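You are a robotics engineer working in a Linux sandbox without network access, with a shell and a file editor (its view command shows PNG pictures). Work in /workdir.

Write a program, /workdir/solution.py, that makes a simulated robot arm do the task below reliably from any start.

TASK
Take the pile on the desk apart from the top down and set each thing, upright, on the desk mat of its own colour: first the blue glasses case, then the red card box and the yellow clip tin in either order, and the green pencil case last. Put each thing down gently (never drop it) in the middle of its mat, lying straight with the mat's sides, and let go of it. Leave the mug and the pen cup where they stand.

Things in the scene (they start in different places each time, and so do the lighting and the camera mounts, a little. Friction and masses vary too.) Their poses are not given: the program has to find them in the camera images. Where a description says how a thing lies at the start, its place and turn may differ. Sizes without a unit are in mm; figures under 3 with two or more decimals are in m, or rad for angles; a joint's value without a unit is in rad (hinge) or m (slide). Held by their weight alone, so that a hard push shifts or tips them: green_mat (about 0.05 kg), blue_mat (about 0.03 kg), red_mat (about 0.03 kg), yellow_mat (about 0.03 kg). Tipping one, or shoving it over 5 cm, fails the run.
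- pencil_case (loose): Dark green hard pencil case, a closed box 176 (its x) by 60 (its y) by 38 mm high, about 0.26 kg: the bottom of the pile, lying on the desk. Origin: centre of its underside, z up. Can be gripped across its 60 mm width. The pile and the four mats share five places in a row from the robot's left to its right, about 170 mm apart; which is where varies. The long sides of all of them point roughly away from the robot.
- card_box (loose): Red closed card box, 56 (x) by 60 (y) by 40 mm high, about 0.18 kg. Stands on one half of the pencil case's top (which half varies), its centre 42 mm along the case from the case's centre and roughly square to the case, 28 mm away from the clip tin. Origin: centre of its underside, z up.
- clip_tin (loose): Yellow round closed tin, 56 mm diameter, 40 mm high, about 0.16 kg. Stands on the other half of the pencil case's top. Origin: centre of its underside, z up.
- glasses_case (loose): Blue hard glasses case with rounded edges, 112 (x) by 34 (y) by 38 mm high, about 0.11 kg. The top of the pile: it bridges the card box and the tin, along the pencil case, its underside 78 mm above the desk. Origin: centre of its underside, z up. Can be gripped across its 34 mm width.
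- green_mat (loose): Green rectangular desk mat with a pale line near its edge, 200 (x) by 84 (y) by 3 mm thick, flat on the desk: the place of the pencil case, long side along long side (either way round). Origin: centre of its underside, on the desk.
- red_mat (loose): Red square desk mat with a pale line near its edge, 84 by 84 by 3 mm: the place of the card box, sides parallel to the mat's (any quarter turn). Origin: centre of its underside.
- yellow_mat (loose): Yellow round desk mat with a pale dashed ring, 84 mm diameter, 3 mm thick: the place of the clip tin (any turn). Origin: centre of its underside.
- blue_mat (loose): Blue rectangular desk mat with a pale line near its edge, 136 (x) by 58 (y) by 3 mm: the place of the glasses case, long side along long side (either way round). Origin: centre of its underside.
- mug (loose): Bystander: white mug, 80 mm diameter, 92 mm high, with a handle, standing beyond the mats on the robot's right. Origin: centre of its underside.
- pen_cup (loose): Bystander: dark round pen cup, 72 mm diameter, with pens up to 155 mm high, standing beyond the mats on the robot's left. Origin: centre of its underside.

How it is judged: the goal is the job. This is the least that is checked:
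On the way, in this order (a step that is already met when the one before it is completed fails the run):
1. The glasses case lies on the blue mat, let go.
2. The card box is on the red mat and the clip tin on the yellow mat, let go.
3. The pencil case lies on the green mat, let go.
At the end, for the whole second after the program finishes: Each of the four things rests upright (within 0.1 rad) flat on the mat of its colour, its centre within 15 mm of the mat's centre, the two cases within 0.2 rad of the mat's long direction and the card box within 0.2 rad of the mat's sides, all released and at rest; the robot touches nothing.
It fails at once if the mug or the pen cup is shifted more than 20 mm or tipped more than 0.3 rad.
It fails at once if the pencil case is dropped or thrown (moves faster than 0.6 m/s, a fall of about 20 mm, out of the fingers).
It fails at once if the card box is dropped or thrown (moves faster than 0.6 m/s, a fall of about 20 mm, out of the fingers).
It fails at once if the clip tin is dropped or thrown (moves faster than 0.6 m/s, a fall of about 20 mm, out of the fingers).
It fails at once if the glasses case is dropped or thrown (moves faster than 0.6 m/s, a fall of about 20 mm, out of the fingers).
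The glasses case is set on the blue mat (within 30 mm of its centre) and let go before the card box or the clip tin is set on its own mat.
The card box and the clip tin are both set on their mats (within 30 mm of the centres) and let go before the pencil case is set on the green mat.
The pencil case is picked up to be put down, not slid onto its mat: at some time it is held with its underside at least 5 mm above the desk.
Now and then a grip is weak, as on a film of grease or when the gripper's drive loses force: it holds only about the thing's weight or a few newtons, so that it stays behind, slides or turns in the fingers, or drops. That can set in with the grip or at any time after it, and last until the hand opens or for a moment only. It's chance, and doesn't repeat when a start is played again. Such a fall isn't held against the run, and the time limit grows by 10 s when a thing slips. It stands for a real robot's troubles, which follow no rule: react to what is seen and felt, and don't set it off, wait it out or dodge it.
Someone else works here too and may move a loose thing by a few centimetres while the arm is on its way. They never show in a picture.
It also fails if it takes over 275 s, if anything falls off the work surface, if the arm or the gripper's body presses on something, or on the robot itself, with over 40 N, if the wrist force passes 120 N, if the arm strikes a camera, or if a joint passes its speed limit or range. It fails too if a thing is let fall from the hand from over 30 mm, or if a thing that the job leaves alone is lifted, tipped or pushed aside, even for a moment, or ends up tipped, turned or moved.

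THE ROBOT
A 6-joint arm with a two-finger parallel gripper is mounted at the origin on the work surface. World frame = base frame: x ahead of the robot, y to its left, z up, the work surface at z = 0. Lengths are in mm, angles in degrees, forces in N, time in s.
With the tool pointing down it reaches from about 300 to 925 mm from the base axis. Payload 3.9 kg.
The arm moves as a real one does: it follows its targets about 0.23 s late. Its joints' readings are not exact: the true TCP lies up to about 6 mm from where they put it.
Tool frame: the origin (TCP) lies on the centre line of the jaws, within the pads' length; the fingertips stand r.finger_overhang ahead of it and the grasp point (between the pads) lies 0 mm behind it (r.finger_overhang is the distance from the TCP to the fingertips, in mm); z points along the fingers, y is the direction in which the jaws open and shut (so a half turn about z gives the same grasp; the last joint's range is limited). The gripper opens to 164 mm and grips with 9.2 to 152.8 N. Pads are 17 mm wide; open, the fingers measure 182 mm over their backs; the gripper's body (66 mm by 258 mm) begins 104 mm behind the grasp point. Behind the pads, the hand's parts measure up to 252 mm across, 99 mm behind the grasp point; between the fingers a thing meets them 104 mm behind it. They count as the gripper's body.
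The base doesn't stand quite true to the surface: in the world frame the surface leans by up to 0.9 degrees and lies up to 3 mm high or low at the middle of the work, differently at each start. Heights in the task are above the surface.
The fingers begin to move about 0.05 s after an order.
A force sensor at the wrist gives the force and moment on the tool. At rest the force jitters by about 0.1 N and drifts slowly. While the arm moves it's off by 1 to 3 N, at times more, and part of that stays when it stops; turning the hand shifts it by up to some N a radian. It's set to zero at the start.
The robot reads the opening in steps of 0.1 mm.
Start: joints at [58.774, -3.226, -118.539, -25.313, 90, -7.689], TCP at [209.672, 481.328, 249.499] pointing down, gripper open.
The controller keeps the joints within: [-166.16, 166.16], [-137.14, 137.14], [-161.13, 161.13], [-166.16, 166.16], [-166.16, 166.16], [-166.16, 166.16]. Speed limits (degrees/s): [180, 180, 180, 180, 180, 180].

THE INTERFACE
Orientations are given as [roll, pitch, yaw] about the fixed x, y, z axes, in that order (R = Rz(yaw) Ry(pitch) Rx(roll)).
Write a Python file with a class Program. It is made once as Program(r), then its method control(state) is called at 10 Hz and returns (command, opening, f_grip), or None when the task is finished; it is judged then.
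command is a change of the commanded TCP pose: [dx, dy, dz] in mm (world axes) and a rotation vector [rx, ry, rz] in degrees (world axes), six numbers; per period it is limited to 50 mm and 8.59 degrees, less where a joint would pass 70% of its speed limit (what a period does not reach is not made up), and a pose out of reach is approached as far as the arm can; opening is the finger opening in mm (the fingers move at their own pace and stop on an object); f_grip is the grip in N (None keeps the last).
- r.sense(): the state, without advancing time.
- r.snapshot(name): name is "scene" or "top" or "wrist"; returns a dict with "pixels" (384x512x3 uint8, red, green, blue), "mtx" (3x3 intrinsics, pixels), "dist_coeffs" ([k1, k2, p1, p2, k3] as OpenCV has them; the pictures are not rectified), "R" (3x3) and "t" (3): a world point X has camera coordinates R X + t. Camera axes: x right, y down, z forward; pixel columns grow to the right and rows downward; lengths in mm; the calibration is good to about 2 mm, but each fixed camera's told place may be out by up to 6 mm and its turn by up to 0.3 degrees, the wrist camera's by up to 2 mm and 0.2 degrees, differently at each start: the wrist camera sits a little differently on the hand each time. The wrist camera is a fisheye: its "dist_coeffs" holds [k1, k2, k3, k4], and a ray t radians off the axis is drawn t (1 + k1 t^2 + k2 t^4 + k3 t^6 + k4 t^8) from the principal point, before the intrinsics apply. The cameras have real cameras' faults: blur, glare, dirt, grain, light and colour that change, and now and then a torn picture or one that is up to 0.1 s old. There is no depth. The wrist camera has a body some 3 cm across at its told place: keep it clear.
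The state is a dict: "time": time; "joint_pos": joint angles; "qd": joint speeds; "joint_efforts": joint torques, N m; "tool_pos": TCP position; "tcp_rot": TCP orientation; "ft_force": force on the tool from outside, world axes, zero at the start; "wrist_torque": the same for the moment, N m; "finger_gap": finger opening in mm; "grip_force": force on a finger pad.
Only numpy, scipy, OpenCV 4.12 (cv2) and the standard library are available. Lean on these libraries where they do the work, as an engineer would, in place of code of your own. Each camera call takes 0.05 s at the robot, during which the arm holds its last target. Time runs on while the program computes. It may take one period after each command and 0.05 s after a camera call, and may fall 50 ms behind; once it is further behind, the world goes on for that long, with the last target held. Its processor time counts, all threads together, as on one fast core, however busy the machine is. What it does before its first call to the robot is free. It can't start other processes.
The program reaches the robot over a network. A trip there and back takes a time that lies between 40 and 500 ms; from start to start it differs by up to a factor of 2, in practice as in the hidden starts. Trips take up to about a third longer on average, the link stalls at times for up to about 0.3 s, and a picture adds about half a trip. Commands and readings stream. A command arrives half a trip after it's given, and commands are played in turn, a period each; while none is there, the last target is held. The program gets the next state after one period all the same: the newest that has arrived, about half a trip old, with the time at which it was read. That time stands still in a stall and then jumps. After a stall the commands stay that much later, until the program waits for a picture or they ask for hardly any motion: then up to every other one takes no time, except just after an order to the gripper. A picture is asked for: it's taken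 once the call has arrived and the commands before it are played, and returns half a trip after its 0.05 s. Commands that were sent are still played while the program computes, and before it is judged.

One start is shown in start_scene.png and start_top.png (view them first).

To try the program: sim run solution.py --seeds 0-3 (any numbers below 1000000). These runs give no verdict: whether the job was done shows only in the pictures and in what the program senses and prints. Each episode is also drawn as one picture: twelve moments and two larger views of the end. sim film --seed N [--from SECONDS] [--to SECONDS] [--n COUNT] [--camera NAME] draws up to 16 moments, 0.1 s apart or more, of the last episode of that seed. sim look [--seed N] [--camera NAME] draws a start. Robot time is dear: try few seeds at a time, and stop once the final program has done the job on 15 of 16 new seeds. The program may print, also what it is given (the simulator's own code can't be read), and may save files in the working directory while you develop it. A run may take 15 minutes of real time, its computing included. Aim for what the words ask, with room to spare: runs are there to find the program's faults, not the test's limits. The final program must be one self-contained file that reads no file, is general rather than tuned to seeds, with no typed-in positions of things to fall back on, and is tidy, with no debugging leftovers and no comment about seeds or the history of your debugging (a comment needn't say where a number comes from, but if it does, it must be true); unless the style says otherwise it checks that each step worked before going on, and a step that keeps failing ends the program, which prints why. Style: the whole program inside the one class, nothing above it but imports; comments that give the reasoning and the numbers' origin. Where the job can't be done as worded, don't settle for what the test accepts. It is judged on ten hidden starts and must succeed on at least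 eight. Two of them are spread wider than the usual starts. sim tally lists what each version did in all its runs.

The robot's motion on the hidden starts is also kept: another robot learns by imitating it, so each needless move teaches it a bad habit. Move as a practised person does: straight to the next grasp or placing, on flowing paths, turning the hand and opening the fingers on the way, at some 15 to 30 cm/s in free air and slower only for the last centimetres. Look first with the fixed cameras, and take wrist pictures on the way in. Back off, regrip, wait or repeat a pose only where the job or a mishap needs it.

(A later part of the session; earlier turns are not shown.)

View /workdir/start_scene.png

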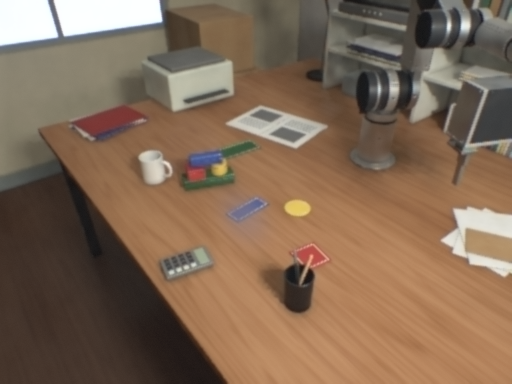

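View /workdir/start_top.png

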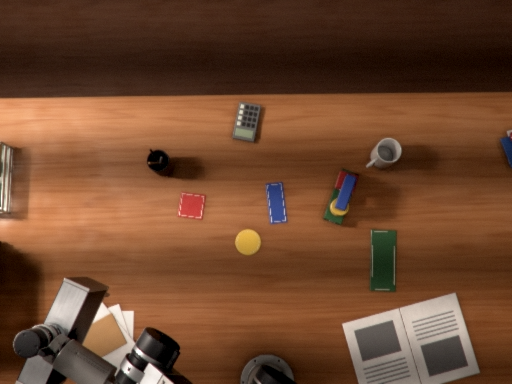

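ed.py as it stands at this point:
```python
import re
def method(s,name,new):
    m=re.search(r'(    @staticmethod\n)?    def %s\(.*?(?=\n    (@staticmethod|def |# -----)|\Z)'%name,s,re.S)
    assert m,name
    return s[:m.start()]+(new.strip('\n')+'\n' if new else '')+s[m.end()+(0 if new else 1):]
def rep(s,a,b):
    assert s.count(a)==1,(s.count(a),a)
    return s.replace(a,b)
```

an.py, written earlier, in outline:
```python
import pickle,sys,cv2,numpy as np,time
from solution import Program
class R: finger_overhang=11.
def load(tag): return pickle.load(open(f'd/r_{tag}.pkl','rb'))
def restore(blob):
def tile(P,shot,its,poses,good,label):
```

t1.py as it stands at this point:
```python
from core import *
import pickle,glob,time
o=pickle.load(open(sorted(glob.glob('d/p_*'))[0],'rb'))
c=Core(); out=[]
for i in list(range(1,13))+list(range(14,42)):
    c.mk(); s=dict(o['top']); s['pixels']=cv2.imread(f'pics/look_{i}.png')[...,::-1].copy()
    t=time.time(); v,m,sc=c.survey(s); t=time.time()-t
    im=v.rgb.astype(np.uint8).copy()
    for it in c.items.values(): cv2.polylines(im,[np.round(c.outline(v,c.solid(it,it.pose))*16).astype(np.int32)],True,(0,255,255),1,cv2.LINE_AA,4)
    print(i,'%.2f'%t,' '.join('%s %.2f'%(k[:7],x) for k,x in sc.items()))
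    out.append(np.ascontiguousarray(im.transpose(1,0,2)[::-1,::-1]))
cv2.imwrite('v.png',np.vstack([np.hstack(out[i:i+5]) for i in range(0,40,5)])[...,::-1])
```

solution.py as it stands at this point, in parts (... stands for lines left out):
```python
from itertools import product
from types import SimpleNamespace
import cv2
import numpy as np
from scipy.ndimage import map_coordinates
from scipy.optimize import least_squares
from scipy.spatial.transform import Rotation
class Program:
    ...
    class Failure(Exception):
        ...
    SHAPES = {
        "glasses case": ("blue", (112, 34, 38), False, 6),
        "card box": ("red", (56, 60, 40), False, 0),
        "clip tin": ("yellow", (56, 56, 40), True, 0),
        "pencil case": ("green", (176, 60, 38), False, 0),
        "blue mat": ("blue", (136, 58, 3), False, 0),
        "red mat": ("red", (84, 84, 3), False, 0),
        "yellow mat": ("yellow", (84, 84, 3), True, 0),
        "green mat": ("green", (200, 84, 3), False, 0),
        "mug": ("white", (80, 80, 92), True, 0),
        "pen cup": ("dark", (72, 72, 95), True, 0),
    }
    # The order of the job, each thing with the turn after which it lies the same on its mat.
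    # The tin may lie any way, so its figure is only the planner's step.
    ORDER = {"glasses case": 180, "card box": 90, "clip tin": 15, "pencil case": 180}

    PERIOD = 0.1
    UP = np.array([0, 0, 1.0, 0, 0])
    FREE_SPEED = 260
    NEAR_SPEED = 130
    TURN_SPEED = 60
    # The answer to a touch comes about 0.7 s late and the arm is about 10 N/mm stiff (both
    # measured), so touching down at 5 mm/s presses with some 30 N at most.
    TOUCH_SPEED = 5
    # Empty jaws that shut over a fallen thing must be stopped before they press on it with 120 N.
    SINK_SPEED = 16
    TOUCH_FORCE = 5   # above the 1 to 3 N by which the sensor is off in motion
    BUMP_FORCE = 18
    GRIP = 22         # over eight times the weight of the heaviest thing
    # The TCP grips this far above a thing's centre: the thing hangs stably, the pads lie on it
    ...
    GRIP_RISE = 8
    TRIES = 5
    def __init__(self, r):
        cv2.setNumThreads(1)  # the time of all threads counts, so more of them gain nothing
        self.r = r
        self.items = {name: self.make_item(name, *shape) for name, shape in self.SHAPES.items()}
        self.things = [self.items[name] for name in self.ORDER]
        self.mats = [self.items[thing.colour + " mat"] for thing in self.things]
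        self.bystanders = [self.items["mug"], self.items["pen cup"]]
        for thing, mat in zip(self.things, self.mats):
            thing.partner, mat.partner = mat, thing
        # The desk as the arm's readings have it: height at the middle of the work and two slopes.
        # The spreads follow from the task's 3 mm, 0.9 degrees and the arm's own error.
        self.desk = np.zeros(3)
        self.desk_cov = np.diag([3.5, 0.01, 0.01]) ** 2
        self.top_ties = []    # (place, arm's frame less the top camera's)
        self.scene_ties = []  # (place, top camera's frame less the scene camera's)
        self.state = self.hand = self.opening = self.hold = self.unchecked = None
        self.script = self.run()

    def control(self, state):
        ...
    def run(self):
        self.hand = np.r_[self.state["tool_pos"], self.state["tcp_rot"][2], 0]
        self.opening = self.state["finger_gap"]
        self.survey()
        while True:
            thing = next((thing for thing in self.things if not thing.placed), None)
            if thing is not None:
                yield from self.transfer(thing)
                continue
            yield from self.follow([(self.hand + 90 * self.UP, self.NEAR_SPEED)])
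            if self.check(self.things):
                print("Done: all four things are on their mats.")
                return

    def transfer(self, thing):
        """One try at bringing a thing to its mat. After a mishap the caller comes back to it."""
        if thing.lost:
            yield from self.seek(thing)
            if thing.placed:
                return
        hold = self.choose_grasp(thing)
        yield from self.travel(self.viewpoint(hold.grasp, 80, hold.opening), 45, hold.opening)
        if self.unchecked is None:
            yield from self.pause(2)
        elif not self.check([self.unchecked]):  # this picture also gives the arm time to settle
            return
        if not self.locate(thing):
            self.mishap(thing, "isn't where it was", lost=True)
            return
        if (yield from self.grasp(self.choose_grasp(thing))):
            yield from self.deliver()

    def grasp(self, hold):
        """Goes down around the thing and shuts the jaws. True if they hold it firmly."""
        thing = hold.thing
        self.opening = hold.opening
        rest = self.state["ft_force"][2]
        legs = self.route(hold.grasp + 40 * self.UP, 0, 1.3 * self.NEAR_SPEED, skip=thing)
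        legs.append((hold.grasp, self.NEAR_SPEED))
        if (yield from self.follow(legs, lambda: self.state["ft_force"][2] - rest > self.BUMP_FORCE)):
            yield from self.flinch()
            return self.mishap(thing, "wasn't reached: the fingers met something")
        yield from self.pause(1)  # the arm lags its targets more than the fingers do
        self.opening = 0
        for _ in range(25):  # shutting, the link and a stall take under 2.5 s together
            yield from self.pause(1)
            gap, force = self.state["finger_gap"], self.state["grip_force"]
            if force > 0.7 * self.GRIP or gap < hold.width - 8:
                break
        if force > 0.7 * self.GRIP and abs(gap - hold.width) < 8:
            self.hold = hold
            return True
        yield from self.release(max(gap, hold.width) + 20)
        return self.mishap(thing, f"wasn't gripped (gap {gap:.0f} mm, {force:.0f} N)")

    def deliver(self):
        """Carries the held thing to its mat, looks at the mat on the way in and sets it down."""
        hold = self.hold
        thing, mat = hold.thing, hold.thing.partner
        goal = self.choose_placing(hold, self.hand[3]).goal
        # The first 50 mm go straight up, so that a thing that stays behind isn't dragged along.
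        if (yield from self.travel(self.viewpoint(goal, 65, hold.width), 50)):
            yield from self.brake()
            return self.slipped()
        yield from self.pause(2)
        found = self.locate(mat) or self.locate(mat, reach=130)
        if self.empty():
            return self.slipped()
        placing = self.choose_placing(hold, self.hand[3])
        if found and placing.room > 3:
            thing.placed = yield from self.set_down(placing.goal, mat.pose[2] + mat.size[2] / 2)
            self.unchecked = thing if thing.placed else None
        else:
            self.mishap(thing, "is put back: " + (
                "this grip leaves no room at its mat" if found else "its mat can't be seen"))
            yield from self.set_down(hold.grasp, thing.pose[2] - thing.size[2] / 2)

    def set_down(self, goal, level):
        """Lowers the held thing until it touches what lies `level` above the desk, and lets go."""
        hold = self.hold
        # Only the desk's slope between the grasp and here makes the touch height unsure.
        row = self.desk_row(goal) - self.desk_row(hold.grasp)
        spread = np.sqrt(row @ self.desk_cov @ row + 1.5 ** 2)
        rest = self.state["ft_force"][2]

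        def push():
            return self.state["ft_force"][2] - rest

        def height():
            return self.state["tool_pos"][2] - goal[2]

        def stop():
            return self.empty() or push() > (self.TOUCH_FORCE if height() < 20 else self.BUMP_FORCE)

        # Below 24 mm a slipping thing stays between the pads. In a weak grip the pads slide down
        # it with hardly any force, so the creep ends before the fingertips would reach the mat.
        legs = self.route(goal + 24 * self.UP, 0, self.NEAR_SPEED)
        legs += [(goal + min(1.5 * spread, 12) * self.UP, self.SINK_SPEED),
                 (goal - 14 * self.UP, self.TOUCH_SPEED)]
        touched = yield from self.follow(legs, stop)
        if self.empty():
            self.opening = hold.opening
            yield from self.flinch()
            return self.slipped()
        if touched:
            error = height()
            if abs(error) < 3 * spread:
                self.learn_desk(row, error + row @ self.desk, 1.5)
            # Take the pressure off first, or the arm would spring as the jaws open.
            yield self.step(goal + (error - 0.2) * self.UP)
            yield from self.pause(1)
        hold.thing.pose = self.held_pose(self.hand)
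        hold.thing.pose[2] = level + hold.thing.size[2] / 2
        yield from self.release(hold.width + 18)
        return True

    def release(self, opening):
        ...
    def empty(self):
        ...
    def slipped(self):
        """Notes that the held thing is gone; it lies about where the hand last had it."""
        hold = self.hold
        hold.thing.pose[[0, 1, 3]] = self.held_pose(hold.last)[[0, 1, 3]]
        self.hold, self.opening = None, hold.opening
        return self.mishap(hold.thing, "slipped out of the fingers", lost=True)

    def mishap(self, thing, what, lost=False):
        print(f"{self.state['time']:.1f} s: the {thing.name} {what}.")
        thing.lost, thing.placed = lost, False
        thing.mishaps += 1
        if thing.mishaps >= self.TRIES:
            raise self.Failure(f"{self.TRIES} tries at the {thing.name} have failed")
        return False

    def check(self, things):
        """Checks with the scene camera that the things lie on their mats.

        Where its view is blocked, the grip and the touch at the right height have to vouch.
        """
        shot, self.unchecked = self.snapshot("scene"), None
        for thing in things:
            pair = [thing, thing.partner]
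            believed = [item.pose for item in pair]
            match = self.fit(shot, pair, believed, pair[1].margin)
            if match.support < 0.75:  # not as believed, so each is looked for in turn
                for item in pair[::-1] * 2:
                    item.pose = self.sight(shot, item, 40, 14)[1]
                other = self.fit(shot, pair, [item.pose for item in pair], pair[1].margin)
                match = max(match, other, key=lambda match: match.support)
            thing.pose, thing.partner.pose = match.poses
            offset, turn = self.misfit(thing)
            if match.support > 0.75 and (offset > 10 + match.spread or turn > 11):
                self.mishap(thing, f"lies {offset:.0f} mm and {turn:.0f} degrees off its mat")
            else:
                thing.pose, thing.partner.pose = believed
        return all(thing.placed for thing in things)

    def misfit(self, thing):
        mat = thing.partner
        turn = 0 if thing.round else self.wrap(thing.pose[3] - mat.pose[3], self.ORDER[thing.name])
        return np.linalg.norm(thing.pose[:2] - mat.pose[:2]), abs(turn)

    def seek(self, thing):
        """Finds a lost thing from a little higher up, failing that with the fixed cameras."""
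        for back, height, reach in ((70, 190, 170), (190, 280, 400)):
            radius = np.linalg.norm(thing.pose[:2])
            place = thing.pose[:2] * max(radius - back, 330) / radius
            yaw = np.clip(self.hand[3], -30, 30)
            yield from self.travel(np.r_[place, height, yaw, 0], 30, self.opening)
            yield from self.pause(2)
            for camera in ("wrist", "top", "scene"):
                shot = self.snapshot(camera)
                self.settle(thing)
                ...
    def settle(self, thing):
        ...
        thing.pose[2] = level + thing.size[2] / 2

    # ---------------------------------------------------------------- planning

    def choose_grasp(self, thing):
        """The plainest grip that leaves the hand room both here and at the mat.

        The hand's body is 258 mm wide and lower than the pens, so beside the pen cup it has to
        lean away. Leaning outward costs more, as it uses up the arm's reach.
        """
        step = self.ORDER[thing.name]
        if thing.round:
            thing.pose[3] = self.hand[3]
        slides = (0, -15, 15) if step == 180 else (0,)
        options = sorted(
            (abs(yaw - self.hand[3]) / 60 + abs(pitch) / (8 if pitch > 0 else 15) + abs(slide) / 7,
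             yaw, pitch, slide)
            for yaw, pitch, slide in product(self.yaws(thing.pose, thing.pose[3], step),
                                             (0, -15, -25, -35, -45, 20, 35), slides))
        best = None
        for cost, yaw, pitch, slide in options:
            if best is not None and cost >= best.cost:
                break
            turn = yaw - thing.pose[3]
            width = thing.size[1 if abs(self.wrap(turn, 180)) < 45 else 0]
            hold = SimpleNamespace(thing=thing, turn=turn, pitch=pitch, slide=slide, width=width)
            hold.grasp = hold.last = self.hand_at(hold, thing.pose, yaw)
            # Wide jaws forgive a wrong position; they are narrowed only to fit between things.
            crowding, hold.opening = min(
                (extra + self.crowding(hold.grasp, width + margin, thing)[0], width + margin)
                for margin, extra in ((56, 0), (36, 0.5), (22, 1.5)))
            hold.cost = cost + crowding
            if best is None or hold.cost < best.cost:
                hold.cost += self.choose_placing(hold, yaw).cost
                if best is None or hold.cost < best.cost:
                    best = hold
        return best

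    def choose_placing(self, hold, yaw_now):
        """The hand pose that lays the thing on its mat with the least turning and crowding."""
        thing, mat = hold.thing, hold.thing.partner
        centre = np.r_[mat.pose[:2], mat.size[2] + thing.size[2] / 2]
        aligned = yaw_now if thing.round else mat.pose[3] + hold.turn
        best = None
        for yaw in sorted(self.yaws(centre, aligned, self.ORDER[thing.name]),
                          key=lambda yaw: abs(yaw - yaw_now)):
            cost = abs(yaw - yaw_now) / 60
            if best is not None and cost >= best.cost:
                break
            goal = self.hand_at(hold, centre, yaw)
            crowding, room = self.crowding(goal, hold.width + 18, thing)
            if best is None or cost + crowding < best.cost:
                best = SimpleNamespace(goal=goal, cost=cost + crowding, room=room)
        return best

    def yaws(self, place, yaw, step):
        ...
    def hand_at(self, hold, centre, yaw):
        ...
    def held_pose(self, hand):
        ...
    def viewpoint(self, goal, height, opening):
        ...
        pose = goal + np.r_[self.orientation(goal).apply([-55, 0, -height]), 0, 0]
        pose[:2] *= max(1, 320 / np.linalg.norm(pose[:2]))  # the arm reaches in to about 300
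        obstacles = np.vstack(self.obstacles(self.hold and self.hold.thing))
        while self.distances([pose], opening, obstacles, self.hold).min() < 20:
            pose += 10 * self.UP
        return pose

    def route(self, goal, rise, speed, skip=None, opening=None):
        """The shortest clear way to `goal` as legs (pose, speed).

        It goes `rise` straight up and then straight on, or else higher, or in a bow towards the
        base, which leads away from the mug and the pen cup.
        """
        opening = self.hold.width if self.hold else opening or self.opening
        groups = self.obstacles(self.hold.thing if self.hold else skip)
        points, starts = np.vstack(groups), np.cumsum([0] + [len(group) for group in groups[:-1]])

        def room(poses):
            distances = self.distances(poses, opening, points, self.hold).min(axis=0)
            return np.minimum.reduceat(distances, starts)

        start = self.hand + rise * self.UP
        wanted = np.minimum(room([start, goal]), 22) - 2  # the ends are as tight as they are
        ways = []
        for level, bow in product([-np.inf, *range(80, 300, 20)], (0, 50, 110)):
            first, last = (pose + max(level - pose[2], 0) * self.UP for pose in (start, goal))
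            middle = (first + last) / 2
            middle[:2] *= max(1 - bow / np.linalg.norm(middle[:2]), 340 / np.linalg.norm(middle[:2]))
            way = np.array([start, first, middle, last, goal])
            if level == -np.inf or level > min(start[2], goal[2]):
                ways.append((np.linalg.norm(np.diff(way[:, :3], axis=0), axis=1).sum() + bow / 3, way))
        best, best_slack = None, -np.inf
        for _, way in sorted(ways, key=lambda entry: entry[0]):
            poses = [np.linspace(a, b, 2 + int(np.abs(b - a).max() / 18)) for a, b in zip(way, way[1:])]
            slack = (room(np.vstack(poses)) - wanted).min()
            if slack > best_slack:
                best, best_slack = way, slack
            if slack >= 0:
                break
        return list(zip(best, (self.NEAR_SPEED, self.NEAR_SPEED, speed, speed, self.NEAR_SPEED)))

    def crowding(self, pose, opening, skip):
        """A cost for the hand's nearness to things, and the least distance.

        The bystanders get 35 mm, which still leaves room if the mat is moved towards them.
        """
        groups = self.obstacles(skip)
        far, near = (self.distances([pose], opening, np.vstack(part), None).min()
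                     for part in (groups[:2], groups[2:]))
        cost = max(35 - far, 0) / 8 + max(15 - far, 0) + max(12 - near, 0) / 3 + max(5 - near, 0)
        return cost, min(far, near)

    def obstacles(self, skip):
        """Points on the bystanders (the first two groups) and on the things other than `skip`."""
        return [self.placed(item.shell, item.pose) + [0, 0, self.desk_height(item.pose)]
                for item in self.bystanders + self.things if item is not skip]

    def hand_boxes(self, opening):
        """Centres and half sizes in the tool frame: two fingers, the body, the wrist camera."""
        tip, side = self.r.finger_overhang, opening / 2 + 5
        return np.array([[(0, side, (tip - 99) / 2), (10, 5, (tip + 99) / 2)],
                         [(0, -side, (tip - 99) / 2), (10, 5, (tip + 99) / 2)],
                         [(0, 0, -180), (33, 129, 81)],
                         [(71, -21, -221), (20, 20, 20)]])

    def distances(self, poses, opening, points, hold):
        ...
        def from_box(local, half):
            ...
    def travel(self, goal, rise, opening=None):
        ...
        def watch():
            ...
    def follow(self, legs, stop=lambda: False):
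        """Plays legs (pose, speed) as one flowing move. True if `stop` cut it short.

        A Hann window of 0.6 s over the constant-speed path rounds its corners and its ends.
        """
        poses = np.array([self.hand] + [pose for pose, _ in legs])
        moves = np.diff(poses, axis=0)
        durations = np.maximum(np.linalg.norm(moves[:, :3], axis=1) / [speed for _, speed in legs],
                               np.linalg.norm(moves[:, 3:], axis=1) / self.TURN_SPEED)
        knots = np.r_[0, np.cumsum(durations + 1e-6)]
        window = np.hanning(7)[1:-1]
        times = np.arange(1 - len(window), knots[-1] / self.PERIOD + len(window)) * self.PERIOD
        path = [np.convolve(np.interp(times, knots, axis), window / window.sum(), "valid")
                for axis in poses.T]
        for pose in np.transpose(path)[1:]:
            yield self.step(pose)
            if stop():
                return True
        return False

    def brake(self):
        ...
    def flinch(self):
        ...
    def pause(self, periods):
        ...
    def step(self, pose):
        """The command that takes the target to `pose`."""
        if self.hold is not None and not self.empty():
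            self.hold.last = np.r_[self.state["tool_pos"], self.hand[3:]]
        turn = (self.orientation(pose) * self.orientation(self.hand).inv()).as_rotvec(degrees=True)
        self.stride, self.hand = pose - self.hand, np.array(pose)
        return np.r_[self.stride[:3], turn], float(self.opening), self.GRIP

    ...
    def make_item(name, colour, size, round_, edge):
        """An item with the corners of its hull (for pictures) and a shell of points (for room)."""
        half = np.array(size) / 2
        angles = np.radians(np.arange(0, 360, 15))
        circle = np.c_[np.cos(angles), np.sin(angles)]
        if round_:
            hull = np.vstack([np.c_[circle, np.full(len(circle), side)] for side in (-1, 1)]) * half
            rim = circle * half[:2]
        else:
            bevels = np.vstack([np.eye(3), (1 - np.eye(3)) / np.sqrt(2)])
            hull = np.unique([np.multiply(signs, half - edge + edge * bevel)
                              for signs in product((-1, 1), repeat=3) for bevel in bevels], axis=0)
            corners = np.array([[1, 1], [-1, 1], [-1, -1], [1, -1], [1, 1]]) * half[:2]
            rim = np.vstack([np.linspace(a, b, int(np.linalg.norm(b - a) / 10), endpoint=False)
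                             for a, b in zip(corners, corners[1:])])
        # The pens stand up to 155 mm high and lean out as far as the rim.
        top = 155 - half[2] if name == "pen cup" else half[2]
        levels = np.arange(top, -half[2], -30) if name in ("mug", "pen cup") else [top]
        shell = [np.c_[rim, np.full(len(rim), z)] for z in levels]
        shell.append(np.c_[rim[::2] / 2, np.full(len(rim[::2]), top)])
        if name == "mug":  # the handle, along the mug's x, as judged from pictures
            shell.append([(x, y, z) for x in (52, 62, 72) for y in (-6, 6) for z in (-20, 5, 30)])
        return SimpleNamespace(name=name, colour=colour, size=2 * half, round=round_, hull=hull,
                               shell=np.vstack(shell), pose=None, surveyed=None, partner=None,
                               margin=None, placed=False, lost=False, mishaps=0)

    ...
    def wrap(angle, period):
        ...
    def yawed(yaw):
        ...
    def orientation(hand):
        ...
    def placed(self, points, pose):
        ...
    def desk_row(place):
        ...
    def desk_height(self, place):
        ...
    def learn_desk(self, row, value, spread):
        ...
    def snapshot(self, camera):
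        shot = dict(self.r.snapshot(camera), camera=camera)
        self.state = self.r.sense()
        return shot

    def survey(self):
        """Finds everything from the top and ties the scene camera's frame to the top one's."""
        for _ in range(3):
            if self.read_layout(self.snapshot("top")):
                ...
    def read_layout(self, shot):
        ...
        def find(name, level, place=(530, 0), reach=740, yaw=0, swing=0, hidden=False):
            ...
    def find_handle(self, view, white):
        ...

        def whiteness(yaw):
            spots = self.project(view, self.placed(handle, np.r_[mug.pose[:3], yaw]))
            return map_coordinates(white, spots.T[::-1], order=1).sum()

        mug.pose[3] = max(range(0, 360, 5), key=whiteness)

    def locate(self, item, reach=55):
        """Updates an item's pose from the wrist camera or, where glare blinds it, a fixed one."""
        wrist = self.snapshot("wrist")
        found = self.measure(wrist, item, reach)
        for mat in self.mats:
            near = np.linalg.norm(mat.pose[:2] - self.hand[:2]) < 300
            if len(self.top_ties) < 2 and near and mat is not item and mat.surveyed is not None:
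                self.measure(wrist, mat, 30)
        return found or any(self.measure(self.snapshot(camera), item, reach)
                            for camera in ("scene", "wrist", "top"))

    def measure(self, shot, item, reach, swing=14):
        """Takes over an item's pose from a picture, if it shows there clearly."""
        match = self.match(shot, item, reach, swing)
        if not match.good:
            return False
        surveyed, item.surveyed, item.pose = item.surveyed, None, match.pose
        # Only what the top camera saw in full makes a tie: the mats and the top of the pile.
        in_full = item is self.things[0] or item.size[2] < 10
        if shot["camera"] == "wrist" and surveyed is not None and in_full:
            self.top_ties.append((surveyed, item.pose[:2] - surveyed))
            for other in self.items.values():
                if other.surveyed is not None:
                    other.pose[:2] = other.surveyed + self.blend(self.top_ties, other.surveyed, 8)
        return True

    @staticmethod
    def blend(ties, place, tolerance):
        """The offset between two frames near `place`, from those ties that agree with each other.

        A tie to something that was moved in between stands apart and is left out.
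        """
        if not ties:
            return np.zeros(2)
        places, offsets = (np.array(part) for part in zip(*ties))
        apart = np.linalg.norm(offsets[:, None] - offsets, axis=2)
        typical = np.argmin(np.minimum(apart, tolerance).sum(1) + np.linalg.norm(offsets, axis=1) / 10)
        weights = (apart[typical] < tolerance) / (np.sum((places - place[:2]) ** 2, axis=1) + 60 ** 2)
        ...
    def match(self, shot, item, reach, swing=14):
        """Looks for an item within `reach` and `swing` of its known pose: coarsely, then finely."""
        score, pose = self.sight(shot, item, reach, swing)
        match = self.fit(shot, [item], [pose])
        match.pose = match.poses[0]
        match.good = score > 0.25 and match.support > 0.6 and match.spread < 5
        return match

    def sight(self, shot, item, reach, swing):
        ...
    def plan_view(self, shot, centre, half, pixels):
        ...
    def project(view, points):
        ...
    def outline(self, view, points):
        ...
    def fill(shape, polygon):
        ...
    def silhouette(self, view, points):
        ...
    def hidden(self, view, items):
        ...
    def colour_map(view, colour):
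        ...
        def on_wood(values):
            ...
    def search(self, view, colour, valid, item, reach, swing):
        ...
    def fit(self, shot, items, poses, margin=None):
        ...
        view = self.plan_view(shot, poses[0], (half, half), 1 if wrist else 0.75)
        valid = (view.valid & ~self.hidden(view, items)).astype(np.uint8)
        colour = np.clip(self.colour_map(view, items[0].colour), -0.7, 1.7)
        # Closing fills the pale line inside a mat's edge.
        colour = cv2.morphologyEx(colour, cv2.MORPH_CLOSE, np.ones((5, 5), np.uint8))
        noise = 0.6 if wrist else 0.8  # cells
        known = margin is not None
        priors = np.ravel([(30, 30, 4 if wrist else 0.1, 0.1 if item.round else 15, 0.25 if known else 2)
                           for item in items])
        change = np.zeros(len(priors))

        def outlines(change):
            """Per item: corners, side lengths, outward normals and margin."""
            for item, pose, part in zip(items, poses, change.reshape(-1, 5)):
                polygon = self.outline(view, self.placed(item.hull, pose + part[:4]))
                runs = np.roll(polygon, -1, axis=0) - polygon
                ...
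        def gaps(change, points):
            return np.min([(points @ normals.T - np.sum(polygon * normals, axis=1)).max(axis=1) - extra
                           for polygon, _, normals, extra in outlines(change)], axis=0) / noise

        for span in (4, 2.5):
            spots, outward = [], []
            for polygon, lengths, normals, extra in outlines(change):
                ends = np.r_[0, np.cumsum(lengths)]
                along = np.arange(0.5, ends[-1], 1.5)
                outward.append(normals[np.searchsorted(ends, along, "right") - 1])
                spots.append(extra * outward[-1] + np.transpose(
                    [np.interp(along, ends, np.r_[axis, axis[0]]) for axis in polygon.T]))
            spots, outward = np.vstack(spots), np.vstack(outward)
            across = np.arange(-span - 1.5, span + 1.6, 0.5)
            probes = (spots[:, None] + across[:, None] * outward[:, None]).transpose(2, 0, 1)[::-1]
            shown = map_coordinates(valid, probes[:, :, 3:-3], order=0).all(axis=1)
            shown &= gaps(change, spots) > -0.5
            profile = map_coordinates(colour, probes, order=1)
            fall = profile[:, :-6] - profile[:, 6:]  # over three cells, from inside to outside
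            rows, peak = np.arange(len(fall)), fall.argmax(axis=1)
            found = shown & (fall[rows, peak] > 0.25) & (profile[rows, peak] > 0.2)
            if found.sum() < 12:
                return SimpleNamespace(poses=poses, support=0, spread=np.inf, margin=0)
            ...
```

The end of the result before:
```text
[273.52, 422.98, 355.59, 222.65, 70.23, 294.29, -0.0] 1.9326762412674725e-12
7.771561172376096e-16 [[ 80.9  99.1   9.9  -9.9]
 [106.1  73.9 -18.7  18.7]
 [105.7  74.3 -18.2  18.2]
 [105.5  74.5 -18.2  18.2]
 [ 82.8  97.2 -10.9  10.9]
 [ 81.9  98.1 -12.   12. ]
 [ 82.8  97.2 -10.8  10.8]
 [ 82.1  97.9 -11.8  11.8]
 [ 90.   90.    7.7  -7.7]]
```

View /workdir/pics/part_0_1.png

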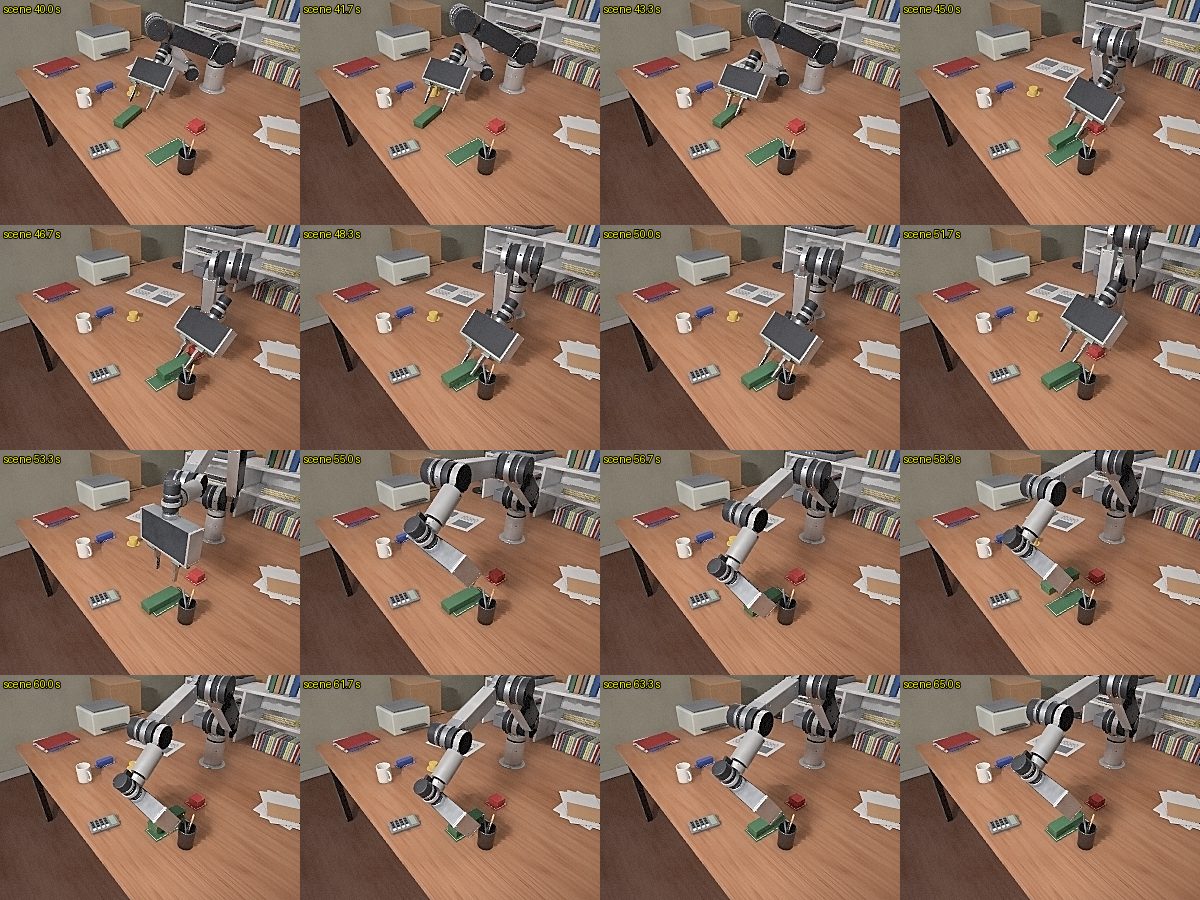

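```bash
cd /workdir; python3 - <<'E'
from ed import *
s=open('solution.py').read()
s=rep(s,'''    TURN_SPEED = 60
''','''    JOINT_SPEED = 80  # the controller cuts commands short from 126 degrees/s
''')
s=rep(s,'''touching down at 5 mm/s presses with some 30 N at most.
    TOUCH_SPEED = 5''','''touching down at 4 mm/s presses with some 30 N at most.
    TOUCH_SPEED = 4''')
s=rep(s,'''        self.state = self.hand = self.opening = self.hold = self.unchecked = None
''','''        self.state = self.hand = self.stride = self.target = self.opening = None
        self.grip = self.GRIP
        self.hold = None       # how the thing in the hand is held
        self.unchecked = None  # the thing last set down, until it has been looked at
''')
s=rep(s,'''        self.opening = self.state["finger_gap"]
        self.survey()''','''        self.target = self.hand[:3], self.orientation(self.hand)
        self.opening = self.state["finger_gap"]
        self.survey()''')
s=rep(s,"self.viewpoint(hold.grasp, 80, hold.opening)","self.viewpoint(hold.grasp, thing, hold.opening)")
s=rep(s,"self.viewpoint(goal, 65, hold.width)","self.viewpoint(goal, mat, hold.width)")
s=rep(s,'''        self.opening = hold.opening
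        rest =''','''        self.opening = hold.opening
        self.grip = self.GRIP + abs(hold.slide)  # 1 N more a mm off centre, against turning
        rest =''')
s=rep(s,", 1.3 * self.NEAR_SPEED, skip=thing)",", 1.3 * self.NEAR_SPEED)")
s=s.replace("0.7 * self.GRIP","0.7 * self.grip")
s=method(s,'check','''
    def check(self, things):
        """Checks with the scene camera that the things lie on their mats.

        Where its view is blocked, the grip and the touch at the right height have to vouch.
        """
        shot, self.unchecked = self.snapshot("scene"), None
        for thing in things:
            mat = thing.partner
            pair = [thing, mat]
            match = self.fit(shot, pair, [thing.pose, mat.pose], mat.margin)
            if match.support < 0.75:  # not as believed: either of the two may have moved
                for poses in ([self.sight(shot, thing, 45, 14)[1], mat.pose],
                              [thing.pose, self.sight(shot, mat, 45, 0)[1]]):
                    other = self.fit(shot, pair, poses, mat.margin)
                    if other.support > match.support + 0.05:
                        match = other
            if match.support < 0.6 or match.spread > 8:
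                continue
            apart = match.poses[0] - match.poses[1]
            offset = np.linalg.norm(apart[:2])
            turn = 0 if thing.round else abs(self.wrap(apart[3], self.ORDER[thing.name]))
            if not self.top_ties and match.support > 0.75:
                # While glare blinds the wrist camera, a thing the hand has set down serves as a tie.
                error = thing.pose[:2] - match.poses[0][:2]
                self.tie(mat.pose[:2].copy(), error)
                match.poses[:, :2] += error
            # The job allows 15 mm and 11.5 degrees. A weaker fit has to show more to be believed.
            doubt = match.spread + 60 * max(0.8 - match.support, 0)
            if offset > 10 + doubt or turn > 9 + doubt:
                thing.pose, mat.pose = match.poses
                self.mishap(thing, f"lies {offset:.0f} mm and {turn:.0f} degrees off its mat")
        return all(thing.placed for thing in things)
''')
s=method(s,'misfit','')
s=rep(s,'''        The hand's body is 258 mm wide and lower than the pens, so beside the pen cup it has to
        lean away. Leaning outward costs more, as it uses up the arm's reach.
''','''        The hand's body is 258 mm wide and lower than the pens, so beside the pen cup it has to
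        turn, lean away or take a case nearer one end (`slide`).
''')
s=rep(s,'''        slides = (0, -15, 15) if step == 180 else (0,)
        options = sorted(
            (abs(yaw - self.hand[3]) / 60 + abs(pitch) / (8 if pitch > 0 else 15) + abs(slide) / 7,
             yaw, pitch, slide)
            for yaw, pitch, slide in product(self.yaws(thing.pose, thing.pose[3], step),
                                             (0, -15, -25, -35, -45, 20, 35), slides))
''','''        slides = [slide for slide in range(-45, 46, 15) if abs(slide) < thing.size[0] / 2 - 20]
        options = sorted(
            (abs(yaw - self.hand[3]) / 60 + abs(pitch) / 20 + abs(slide) / 20 + (slide / 40) ** 2,
             yaw, pitch, slide)
            for yaw, pitch, slide in product(self.yaws(thing.pose[3], step),
                                             (0, -15, -28, 15, 28, 40), slides))
''')
s=rep(s,"self.yaws(centre, aligned, self.ORDER[thing.name]),\n                          key","self.yaws(aligned, self.ORDER[thing.name]), key")
s=method(s,'yaws','''
    def yaws(self, yaw, step):
        """The yaws yaw + k * step that don't turn the hand back to front."""
        return [yaw for yaw in self.wrap(yaw + np.arange(0, 360, step), 360) if abs(yaw) < 115]
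''')
s=method(s,'viewpoint','''
    def viewpoint(self, goal, item, opening):
        """The pose on the way in to `goal` from which the wrist camera sees `item` well.

        The hand's body hides all that is behind the jaws and a held thing hides more, so it lies
        a little back from the goal, or beside it. Near ones are preferred: what is moved after
        the picture goes unseen.
        """
        low, sides = (65, (0, -45, 45, -80, 80)) if self.hold else (80, (0,))
        shifts = np.array(list(product((-10, -30, -55, -80, -110), sides, low + np.array([0, 25, 60, 110]))))
        poses = goal + np.c_[shifts @ self.yawed(goal[3]).T, np.zeros((len(shifts), 2))]
        turned = self.orientation(goal).as_matrix()
        eyes = poses[:, :3] + turned @ self.CAMERA
        rays = self.placed(item.rim, item.pose) - eyes[:, None]
        # The body's edge shows 19 degrees off the tool's axis; 15 leaves room for a moved item.
        local = rays @ turned
        shown = -local[..., 0] < np.tan(np.radians(15)) * local[..., 2]
        if self.hold:
            held = self.held_pose(goal)
            for side in (-0.5, 0.5):  # where the rays pass the held thing's underside and top
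                level = held[:3] + [0, 0, side * self.hold.thing.size[2]] - goal[:3] - turned @ self.CAMERA
                crossing = (rays * level[2] / rays[..., 2:] - level) @ self.yawed(held[3])
                shown &= np.any(np.abs(crossing[..., :2]) > self.hold.thing.size[:2] / 2 + 4, axis=2)
        seen = shown.mean(axis=1)
        room = self.distances(poses, opening, np.vstack(self.obstacles()), self.hold).min(axis=1)
        costs = (np.linalg.norm(poses[:, :3] - self.hand[:3], axis=1) / 2 + np.linalg.norm(shifts, axis=1)
                 + 100 * (1 - seen) + 400 * np.maximum(0.55 - seen, 0)
                 + 30 * np.maximum(20 - room, 0) + 100 * np.maximum(-self.leeway(poses), 0))
        return poses[np.argmin(costs)]
''')
s=rep(s,"def route(self, goal, rise, speed, skip=None, opening=None):","def route(self, goal, rise, speed, opening=None):")
s=rep(s,"self.obstacles(self.hold.thing if self.hold else skip)","self.obstacles()")
s=rep(s,'''            slack = (room(np.vstack(poses)) - wanted).min()
''','''            poses = np.vstack(poses)
            slack = min((room(poses) - wanted).min(), 3 * (self.leeway(poses).min() - least))
''')
s=rep(s,'''        ways = []
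''','''        least = min(self.leeway([start, goal]).min(), 0) - 0.5
        ways = []
''')
s=rep(s,"/ np.linalg.norm(middle[:2]), 340 /","/ np.linalg.norm(middle[:2]), 380 /")
s=rep(s,'''            middle[:2] *= max(1 - bow / np.linalg.norm(middle[:2]), 380 / np.linalg.norm(middle[:2]))
''','''            radius = np.linalg.norm(middle[:2])
            middle[:2] *= max(radius - bow, min(radius + bow, 380)) / radius
''')
s=rep(s,'''        It goes `rise` straight up and then straight on, or else higher, or in a bow towards the
        base, which leads away from the mug and the pen cup.
''','''        It goes `rise` straight up and then straight on, or else higher, or in a bow towards a
        radius of 380 mm, which leads away from the bystanders and from the arm's inner limit.
''')
s=method(s,'crowding','''
    def crowding(self, pose, opening, skip):
        """A cost for the hand's nearness to things and the arm's to its limits, and the least room.

        The bystanders get 30 mm, which as a rule still does if a mat is moved towards them.
        """
        groups = self.obstacles(skip)
        far, near = (self.distances([pose], opening, np.vstack(part), None).min()
                     for part in (groups[:2], groups[2:]))
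        strain = max(-self.leeway([pose])[0], 0)
        cost = max(30 - far, 0) / 5 + max(12 - far, 0) + max(12 - near, 0) / 3 + max(5 - near, 0)
        return cost + 3 * strain, min(far, near)
''')
s=method(s,'obstacles','''
    def obstacles(self, skip=None):
        """Points on the bystanders (the first two groups) and on the things that aren't held."""
        skip = self.hold.thing if self.hold else skip
        return [self.placed(item.shell, item.pose) + [0, 0, self.desk_height(item.pose)]
                for item in self.bystanders + self.things if item is not skip]

    def joints(self, poses):
        """The joint angles at hand poses, in the start's posture, and the height of joint 4.

        The lengths are fitted to the robot's own joint and TCP readings. Joints 2 to 4 are parallel.
        """
        shoulder, upper, lower, wrist, offset, tool = 273.5, 423.0, 355.6, 222.65, 70.2, 294.3
        poses = np.asarray(poses)
        x, y, z = np.moveaxis(self.orientation(poses).as_matrix(), 2, 0)
        centre = poses[:, :3] - tool * z
        radius = np.maximum(np.hypot(centre[:, 0], centre[:, 1]), offset)
        q1 = np.arctan2(centre[:, 1], centre[:, 0]) - np.arcsin(offset / radius)
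        across = np.c_[-np.sin(q1), np.cos(q1), 0 * q1]
        link = np.cross(z, across)
        link /= np.linalg.norm(link, axis=1, keepdims=True)
        ahead = np.cross(across, [0, 0, 1])
        fourth = centre - wrist * link
        out, up = np.sum(fourth * ahead, axis=1), fourth[:, 2] - shoulder
        q3 = -np.arccos(np.clip((out ** 2 + up ** 2 - upper ** 2 - lower ** 2) / (2 * upper * lower), -1, 1))
        q2 = np.arctan2(out, up) + np.arctan2(lower * np.sin(q3), upper + lower * np.cos(q3))
        q4 = np.arctan2(np.sum(link * ahead, axis=1), link[:, 2]) - q2 + q3
        q5 = np.arccos(-np.sum(z * across, axis=1))
        q6 = -np.arctan2(np.sum(link * y, axis=1), np.sum(link * x, axis=1))
        return np.degrees(np.c_[q1, q2, q3, q4, q5, q6]), fourth[:, 2]

    def leeway(self, poses):
        """Degrees to spare at each pose; below 0 the arm is too near a limit or stretched out.

        Joint 4 sinks as the hand leans back. Its housing stays above the pile (3 mm a degree).
        """
        angles, height = self.joints(poses)
        spare = np.array([160, 130, 157, 145, 150, 155]) - np.abs(angles)
        return np.c_[spare, -18 - angles[:, 2], (height - 165) / 3].min(axis=1)
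''')
s=rep(s,"[(71, -21, -221), (20, 20, 20)]","[self.CAMERA, (20, 20, 20)]")
s=rep(s,'''    PERIOD = 0.1
''','''    CAMERA = (71, -21, -221)  # the wrist camera in the tool frame, as its calibration has it

    PERIOD = 0.1
''')
s=rep(s,'''        moves = np.diff(poses, axis=0)
        durations = np.maximum(np.linalg.norm(moves[:, :3], axis=1) / [speed for _, speed in legs],
                               np.linalg.norm(moves[:, 3:], axis=1) / self.TURN_SPEED)
        knots = np.r_[0, np.cumsum(durations + 1e-6)]
''','''        knots = [0]
        for start, (end, speed) in zip(poses, legs):
            swing = 8 * np.abs(np.diff(self.joints(np.linspace(start, end, 9))[0], axis=0)).max()
            length = np.linalg.norm(end[:3] - start[:3])
            knots.append(knots[-1] + max(length / speed, swing / self.JOINT_SPEED, 1e-6))
''')
s=rep(s,'''        turn = (self.orientation(pose) * self.orientation(self.hand).inv()).as_rotvec(degrees=True)
        self.stride, self.hand = pose - self.hand, np.array(pose)
        return np.r_[self.stride[:3], turn], float(self.opening), self.GRIP
''','''        (place, turn), self.target = self.target, (pose[:3], self.orientation(pose))
        self.stride, self.hand = pose - self.hand, np.array(pose)
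        command = np.r_[pose[:3] - place, (self.target[1] * turn.inv()).as_rotvec(degrees=True)]
        return command, float(self.opening), float(self.grip)
''')
s=rep(s,'''        self.state = self.r.sense()
        return shot
''','''        self.state = self.r.sense()
        # The controller doesn't make up what it cuts off a command, so at rest the books are checked.
        still = np.abs(self.state["qd"]).max() < 3
        if still and np.linalg.norm(self.state["tool_pos"] - self.target[0]) > 4:
            self.target = self.state["tool_pos"], Rotation.from_euler("xyz", self.state["tcp_rot"], degrees=True)
        return shot
''')
s=rep(s,"shell=np.vstack(shell),","rim=shell[0], shell=np.vstack(shell),")
s=method(s,'locate','''
    def locate(self, item, reach=55):
        """Updates an item's pose from the wrist camera or, where glare blinds it, a fixed one."""
        wrist = self.snapshot("wrist")
        partner = item.partner
        if item.size[2] > 10 and np.linalg.norm(item.pose[:2] - partner.pose[:2]) < 35:
            # A thing hardly shows against its own mat. It has just been seen from the side, and
            # the mat tells how that view lies to the hand.
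            before = partner.pose[:2].copy()
            if self.measure(wrist, partner, 15):
                item.pose[:2] += partner.pose[:2] - before
            return True
        found = self.measure(wrist, item, reach)
        for mat in self.mats:
            near = np.linalg.norm(mat.pose[:2] - self.hand[:2]) < 300
            if len(self.top_ties) < 2 and near and mat is not item and mat.surveyed is not None:
                self.measure(wrist, mat, 30)
        return found or any(self.measure(self.snapshot(camera), item, reach)
                            for camera in ("scene", "wrist", "top"))
''')
s=method(s,'measure','''
    def measure(self, shot, item, reach, swing=14):
        """Takes over an item's pose from a picture, if it shows there clearly."""
        wrist, flat = shot["camera"] == "wrist", item.size[2] < 10
        match = self.match(shot, item, reach, swing if wrist or not flat else 0)
        if not match.good:
            return False
        if flat and not wrist and np.linalg.norm(match.pose[:2] - item.pose[:2]) < 4 + match.spread:
            return True  # it hasn't moved, and the first pictures, with no arm in them, were better
        surveyed, item.surveyed, item.pose = item.surveyed, None, match.pose
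        # Only what the top camera saw in full makes a tie: the mats and the top of the pile.
        if wrist and surveyed is not None and (flat or item is self.things[0]):
            self.tie(surveyed, item.pose[:2] - surveyed)
        return True

    def tie(self, place, offset):
        """Learns the top camera's error at a place and corrects all that only it has seen."""
        self.top_ties.append((place, offset))
        for item in self.items.values():
            if item.surveyed is not None:
                item.pose[:2] = item.surveyed + self.blend(self.top_ties, item.surveyed, 8)
''')
s=rep(s,"match.good = score > 0.25 and match.support > 0.6 and match.spread < 5",'''limit = 2 if shot["camera"] == "wrist" else 5
        match.good = score > 0.1 and match.support > 0.6 and match.spread < limit''')
s=rep(s,'''        priors = np.ravel([(30, 30, 4 if wrist else 0.1, 0.1 if item.round else 15, 0.25 if known else 2)
                           for item in items])
''','''        # The scene camera sees a mat too flatly to tell its yaw.
        fixed = [item.round or (view.camera == "scene" and item.size[2] < 10) for item in items]
        priors = np.ravel([(30, 30, 4 if wrist else 0.1, 0.1 if no_turn else 15, 0.25 if known else 2)
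                           for no_turn in fixed])
''')
s=rep(s,"SimpleNamespace(poses=poses, support=0","SimpleNamespace(poses=np.array(poses), support=0")
s=rep(s,"        self.hold, self.opening = None, hold.opening\n","        self.hold, self.opening, hold.thing.surveyed = None, hold.opening, None\n")
s=rep(s,"            self.hold = hold\n","            self.hold, thing.surveyed = hold, None\n")
s=rep(s,"self.hold, self.opening, hold.thing.surveyed = None, hold.opening, None","self.hold, self.opening = None, hold.opening")
s=rep(s,"                thing.pose, mat.pose = match.poses\n","                thing.pose, mat.pose, mat.surveyed = *match.poses, None\n")
open('solution.py','w').write(s)
E
cat > t5.py <<'E'
from an import *
from scipy.spatial.transform import Rotation as Ro
o=load(38159); P=restore(o['end'])
L=o['log']; q=np.array([l[0]['joint_pos'] for l in L]); h=np.array([np.r_[l[0]['tool_pos'],Ro.from_euler('xyz',l[0]['tcp_rot'],degrees=True).as_euler('ZYX',degrees=True)[:2]] for l in L])
print(np.median(np.abs(P.joints(h)[0]-q),0),np.abs(P.joints(h)[0]-q).max(0))
E
python3 t5.py
cat > fake.py <<'E'
# planning dry run on start pictures: ideal arm, no simulator
from an import *
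import glob
p0=pickle.load(open(sorted(glob.glob('d/p_*'))[0],'rb'))
def dry(i,verbose=False,shift=None):
    P=Program(R()); P.state=dict(p0['st']); P.hand=np.r_[P.state['tool_pos'],66.4,0]; P.target=P.hand[:3],P.orientation(P.hand); P.opening=164
    sh=dict(p0['top'],camera='top',pixels=cv2.imread(f'pics/look_{i}.png')[...,::-1].copy()); ok=P.read_layout(sh)
    if shift: shift(P)
    sc={k[:7]:round(v.score,2) for k,v in P.items.items() if hasattr(v,'score') and v.score<.35 and k not in('pencil case',)}
    def snap(c): return None
    P.survey=lambda:None; P.locate=lambda *a,**k:True; P.check=lambda t:True
    notes=[]; g0=P.grasp
    def grasp(h):
        pl=P.choose_placing(h,h.grasp[3])
        if h.pitch or h.slide or h.cost>2.2 or h.opening-h.width<50: notes.append('%s yaw %.0f>%.0f p%d s%d o%d c%.1f room %.0f'%(h.thing.name[:4],h.grasp[3],pl.goal[3],h.pitch,h.slide,h.opening-h.width,h.cost,pl.room))
        P.w=h.width; return (yield from g0(h))
    P.grasp=grasp; v0=P.viewpoint; vs=[]
    def vp(g,it,o):
        v=v0(g,it,o); vs.append(np.round((v-g)[:3]@P.yawed(g[3])).astype(int).tolist()); return v
    P.viewpoint=vp
    st=dict(p0['st']); H=[]; worst=0; mb=mt=1e9
    while True:
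        t=time.time(); c=P.control(st); worst=max(worst,time.time()-t)
        if c is None: break
        H.append(P.hand); gap=st['finger_gap']+np.clip(max(c[1],getattr(P,'w',0))-st['finger_gap'],-14,14)
        f=0
        if P.hold and P.held_pose(P.hand)[2]<2.9+P.hold.thing.size[2]/2 and np.linalg.norm(P.held_pose(P.hand)[:2]-P.hold.thing.partner.pose[:2])<9: f=6
        st=dict(st,time=len(H)/10,tool_pos=P.hand[:3].copy(),finger_gap=gap,grip_force=c[2]*(c[1]==0 and gap<=P.w+.1),ft_force=np.array([0,0,f]))
        G=P.obstacles(); mb=min(mb,P.distances([P.hand],gap,np.vstack(G[:2]),P.hold).min())
        if P.hold and np.linalg.norm(P.hand[:2]-P.hold.grasp[:2])>5: mt=min(mt,P.distances([P.hand],gap,np.vstack(G[2:]),P.hold).min())
    H=np.array(H); J=P.joints(H)[0]
    print(i,ok,sc,'T %.0f len %.0f zmax %.0f by %.0f th %.0f lee %.0f qd %.0f cpu %.2f'%(len(H)/10,np.linalg.norm(np.diff(H[:,:3],axis=0),axis=1).sum(),H[60:,2].max(),mb,mt,P.leeway(H).min(),np.abs(np.diff(J,axis=0)).max()*10,worst),notes, vs if verbose else '')
if __name__=='__main__':
    for i in list(range(1,13))+list(range(14,42)): dry(i,i<5)
E
OMP_NUM_THREADS=1 python3 fake.py | grep -v ^Done
```

```text
[0. 0. 0. 0. 0. 0.] [0.3 0.5 1.1 0.7 0.8 0.4]
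1 True {} T 40 len 3956 zmax 146 by 24 th 34 lee 6 qd 77 cpu 0.42 ['penc yaw 14>-2 p40 s30 o56 c4.7 room 28'] [[-55, 0, 80], [-30, 80, 65], [-30, 0, 80], [-30, -80, 65], [-30, 0, 80], [-30, 45, 65], [-55, 0, 80], [-30, -80, 65]]
2 True {} T 39 len 3687 zmax 146 by 65 th 20 lee 3 qd 75 cpu 0.12 [] [[-55, 0, 80], [-80, 45, 65], [-30, 0, 80], [-55, 80, 65], [-30, 0, 80], [-30, 80, 65], [-10, 0, 80], [-55, 45, 65]]
3 True {} T 43 len 4305 zmax 146 by 24 th 33 lee 13 qd 80 cpu 0.10 [] [[-55, 0, 80], [-55, 80, 90], [-30, 0, 80], [-80, 0, 65], [-30, 0, 80], [-10, 0, 65], [-30, 0, 80], [-80, 45, 65]]
4 True {} T 43 len 4719 zmax 146 by 46 th 23 lee 5 qd 62 cpu 0.07 [] [[-55, 0, 80], [-80, 80, 65], [-30, 0, 80], [-55, 80, 65], [-30, 0, 80], [-55, 80, 65], [-30, 0, 80], [-80, 45, 65]]
5 True {} T 45 len 5246 zmax 149 by 60 th 21 lee 16 qd 44 cpu 0.09 [] 
6 True {} T 41 len 4261 zmax 146 by 82 th 30 lee 11 qd 60 cpu 0.10 [] 
7 True {} T 40 len 3995 zmax 146 by 97 th 10 lee 12 qd 46 cpu 0.06 [] 
8 True {} T 43 len 4758 zmax 146 by 58 th 22 lee 5 qd 71 cpu 0.06 [] 
9 True {} T 40 len 3796 zmax 146 by 46 th 20 lee 10 qd 80 cpu 0.08 [] 
10 True {} T 39 len 3692 zmax 147 by 40 th 18 lee 22 qd 41 cpu 0.08 [] 
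11 True {'pen cup': 0.25} T 45 len 4525 zmax 220 by -18 th 35 lee 7 qd 67 cpu 0.46 ['glas yaw -46>0 p0 s-15 o56 c1.7 room 112', 'clip yaw -113>-113 p-28 s0 o56 c1.6 room 40', 'penc yaw -49>-11 p40 s45 o56 c39.0 room 40'] 
12 True {} T 37 len 3349 zmax 146 by 52 th 19 lee 16 qd 51 cpu 0.06 [] 
14 True {} T 46 len 5200 zmax 146 by 50 th 22 lee 3 qd 49 cpu 0.10 [] 
15 True {'pen cup': 0.35} T 41 len 3999 zmax 146 by 22 th 20 lee 1 qd 78 cpu 0.10 ['penc yaw 0>3 p-15 s0 o56 c0.8 room 135'] 
16 True {} T 39 len 3664 zmax 146 by 37 th 24 lee 0 qd 80 cpu 0.17 ['glas yaw -1>7 p-28 s-15 o56 c2.4 room 37'] 
17 True {} T 40 len 3836 zmax 146 by 49 th 31 lee 4 qd 43 cpu 0.10 [] 
18 True {} T 41 len 4212 zmax 146 by 57 th 26 lee 14 qd 45 cpu 0.06 [] 
19 True {} T 43 len 4489 zmax 146 by 69 th 20 lee 9 qd 63 cpu 0.05 [] 
20 True {} T 43 len 4635 zmax 146 by 55 th 24 lee 10 qd 48 cpu 0.07 [] 
21 True {} T 38 len 3491 zmax 146 by 15 th 24 lee 15 qd 79 cpu 0.15 ['penc yaw -28>11 p0 s-15 o56 c1.7 room 29'] 
22 True {} T 39 len 3710 zmax 146 by 29 th 26 lee 6 qd 37 cpu 0.06 ['penc yaw 7>-10 p0 s0 o36 c0.8 room 51'] 
23 True {} T 40 len 3808 zmax 146 by 48 th 34 lee 13 qd 34 cpu 0.08 [] 
24 True {} T 44 len 4816 zmax 146 by 27 th 18 lee 22 qd 34 cpu 0.04 [] 
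25 True {} T 40 len 3751 zmax 146 by 119 th 26 lee 3 qd 68 cpu 0.08 [] 
26 True {} T 43 len 4576 zmax 146 by 82 th 31 lee 10 qd 40 cpu 0.10 [] 
27 True {} T 44 len 4774 zmax 146 by 41 th 21 lee 5 qd 38 cpu 0.06 [] 
28 True {} T 43 len 4459 zmax 146 by 39 th 11 lee 13 qd 38 cpu 0.08 [] 
29 True {} T 40 len 3810 zmax 147 by 55 th 18 lee 14 qd 39 cpu 0.06 [] 
30 True {} T 41 len 4096 zmax 146 by 60 th 23 lee 14 qd 62 cpu 0.10 [] 
31 True {} T 39 len 3677 zmax 146 by 83 th 29 lee 10 qd 51 cpu 0.06 [] 
32 True {} T 47 len 5526 zmax 151 by 29 th 5 lee 1 qd 62 cpu 0.07 [] 
33 True {} T 40 len 3826 zmax 146 by 105 th 21 lee 11 qd 40 cpu 0.04 [] 
34 True {} T 41 len 4078 zmax 146 by 35 th 22 lee 15 qd 55 cpu 0.06 ['penc yaw -28>-2 p-15 s0 o56 c1.2 room 37'] 
35 True {} T 39 len 3638 zmax 146 by 37 th 17 lee 13 qd 52 cpu 0.07 [] 
36 True {} T 45 len 5275 zmax 150 by 56 th 27 lee 15 qd 53 cpu 0.06 [] 
37 True {} T 44 len 4768 zmax 147 by 33 th 21 lee 7 qd 43 cpu 0.11 ['glas yaw 10>-4 p-15 s0 o56 c1.0 room 34'] 
38 True {} T 40 len 3623 zmax 146 by 72 th 28 lee 9 qd 80 cpu 0.08 [] 
39 True {} T 46 len 5228 zmax 151 by 47 th 25 lee 12 qd 54 cpu 0.07 [] 
40 True {} T 44 len 4751 zmax 146 by 39 th 26 lee 12 qd 49 cpu 0.06 [] 
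41 True {} T 41 len 4221 zmax 146 by 49 th 32 lee 8 qd 73 cpu 0.06 []
```

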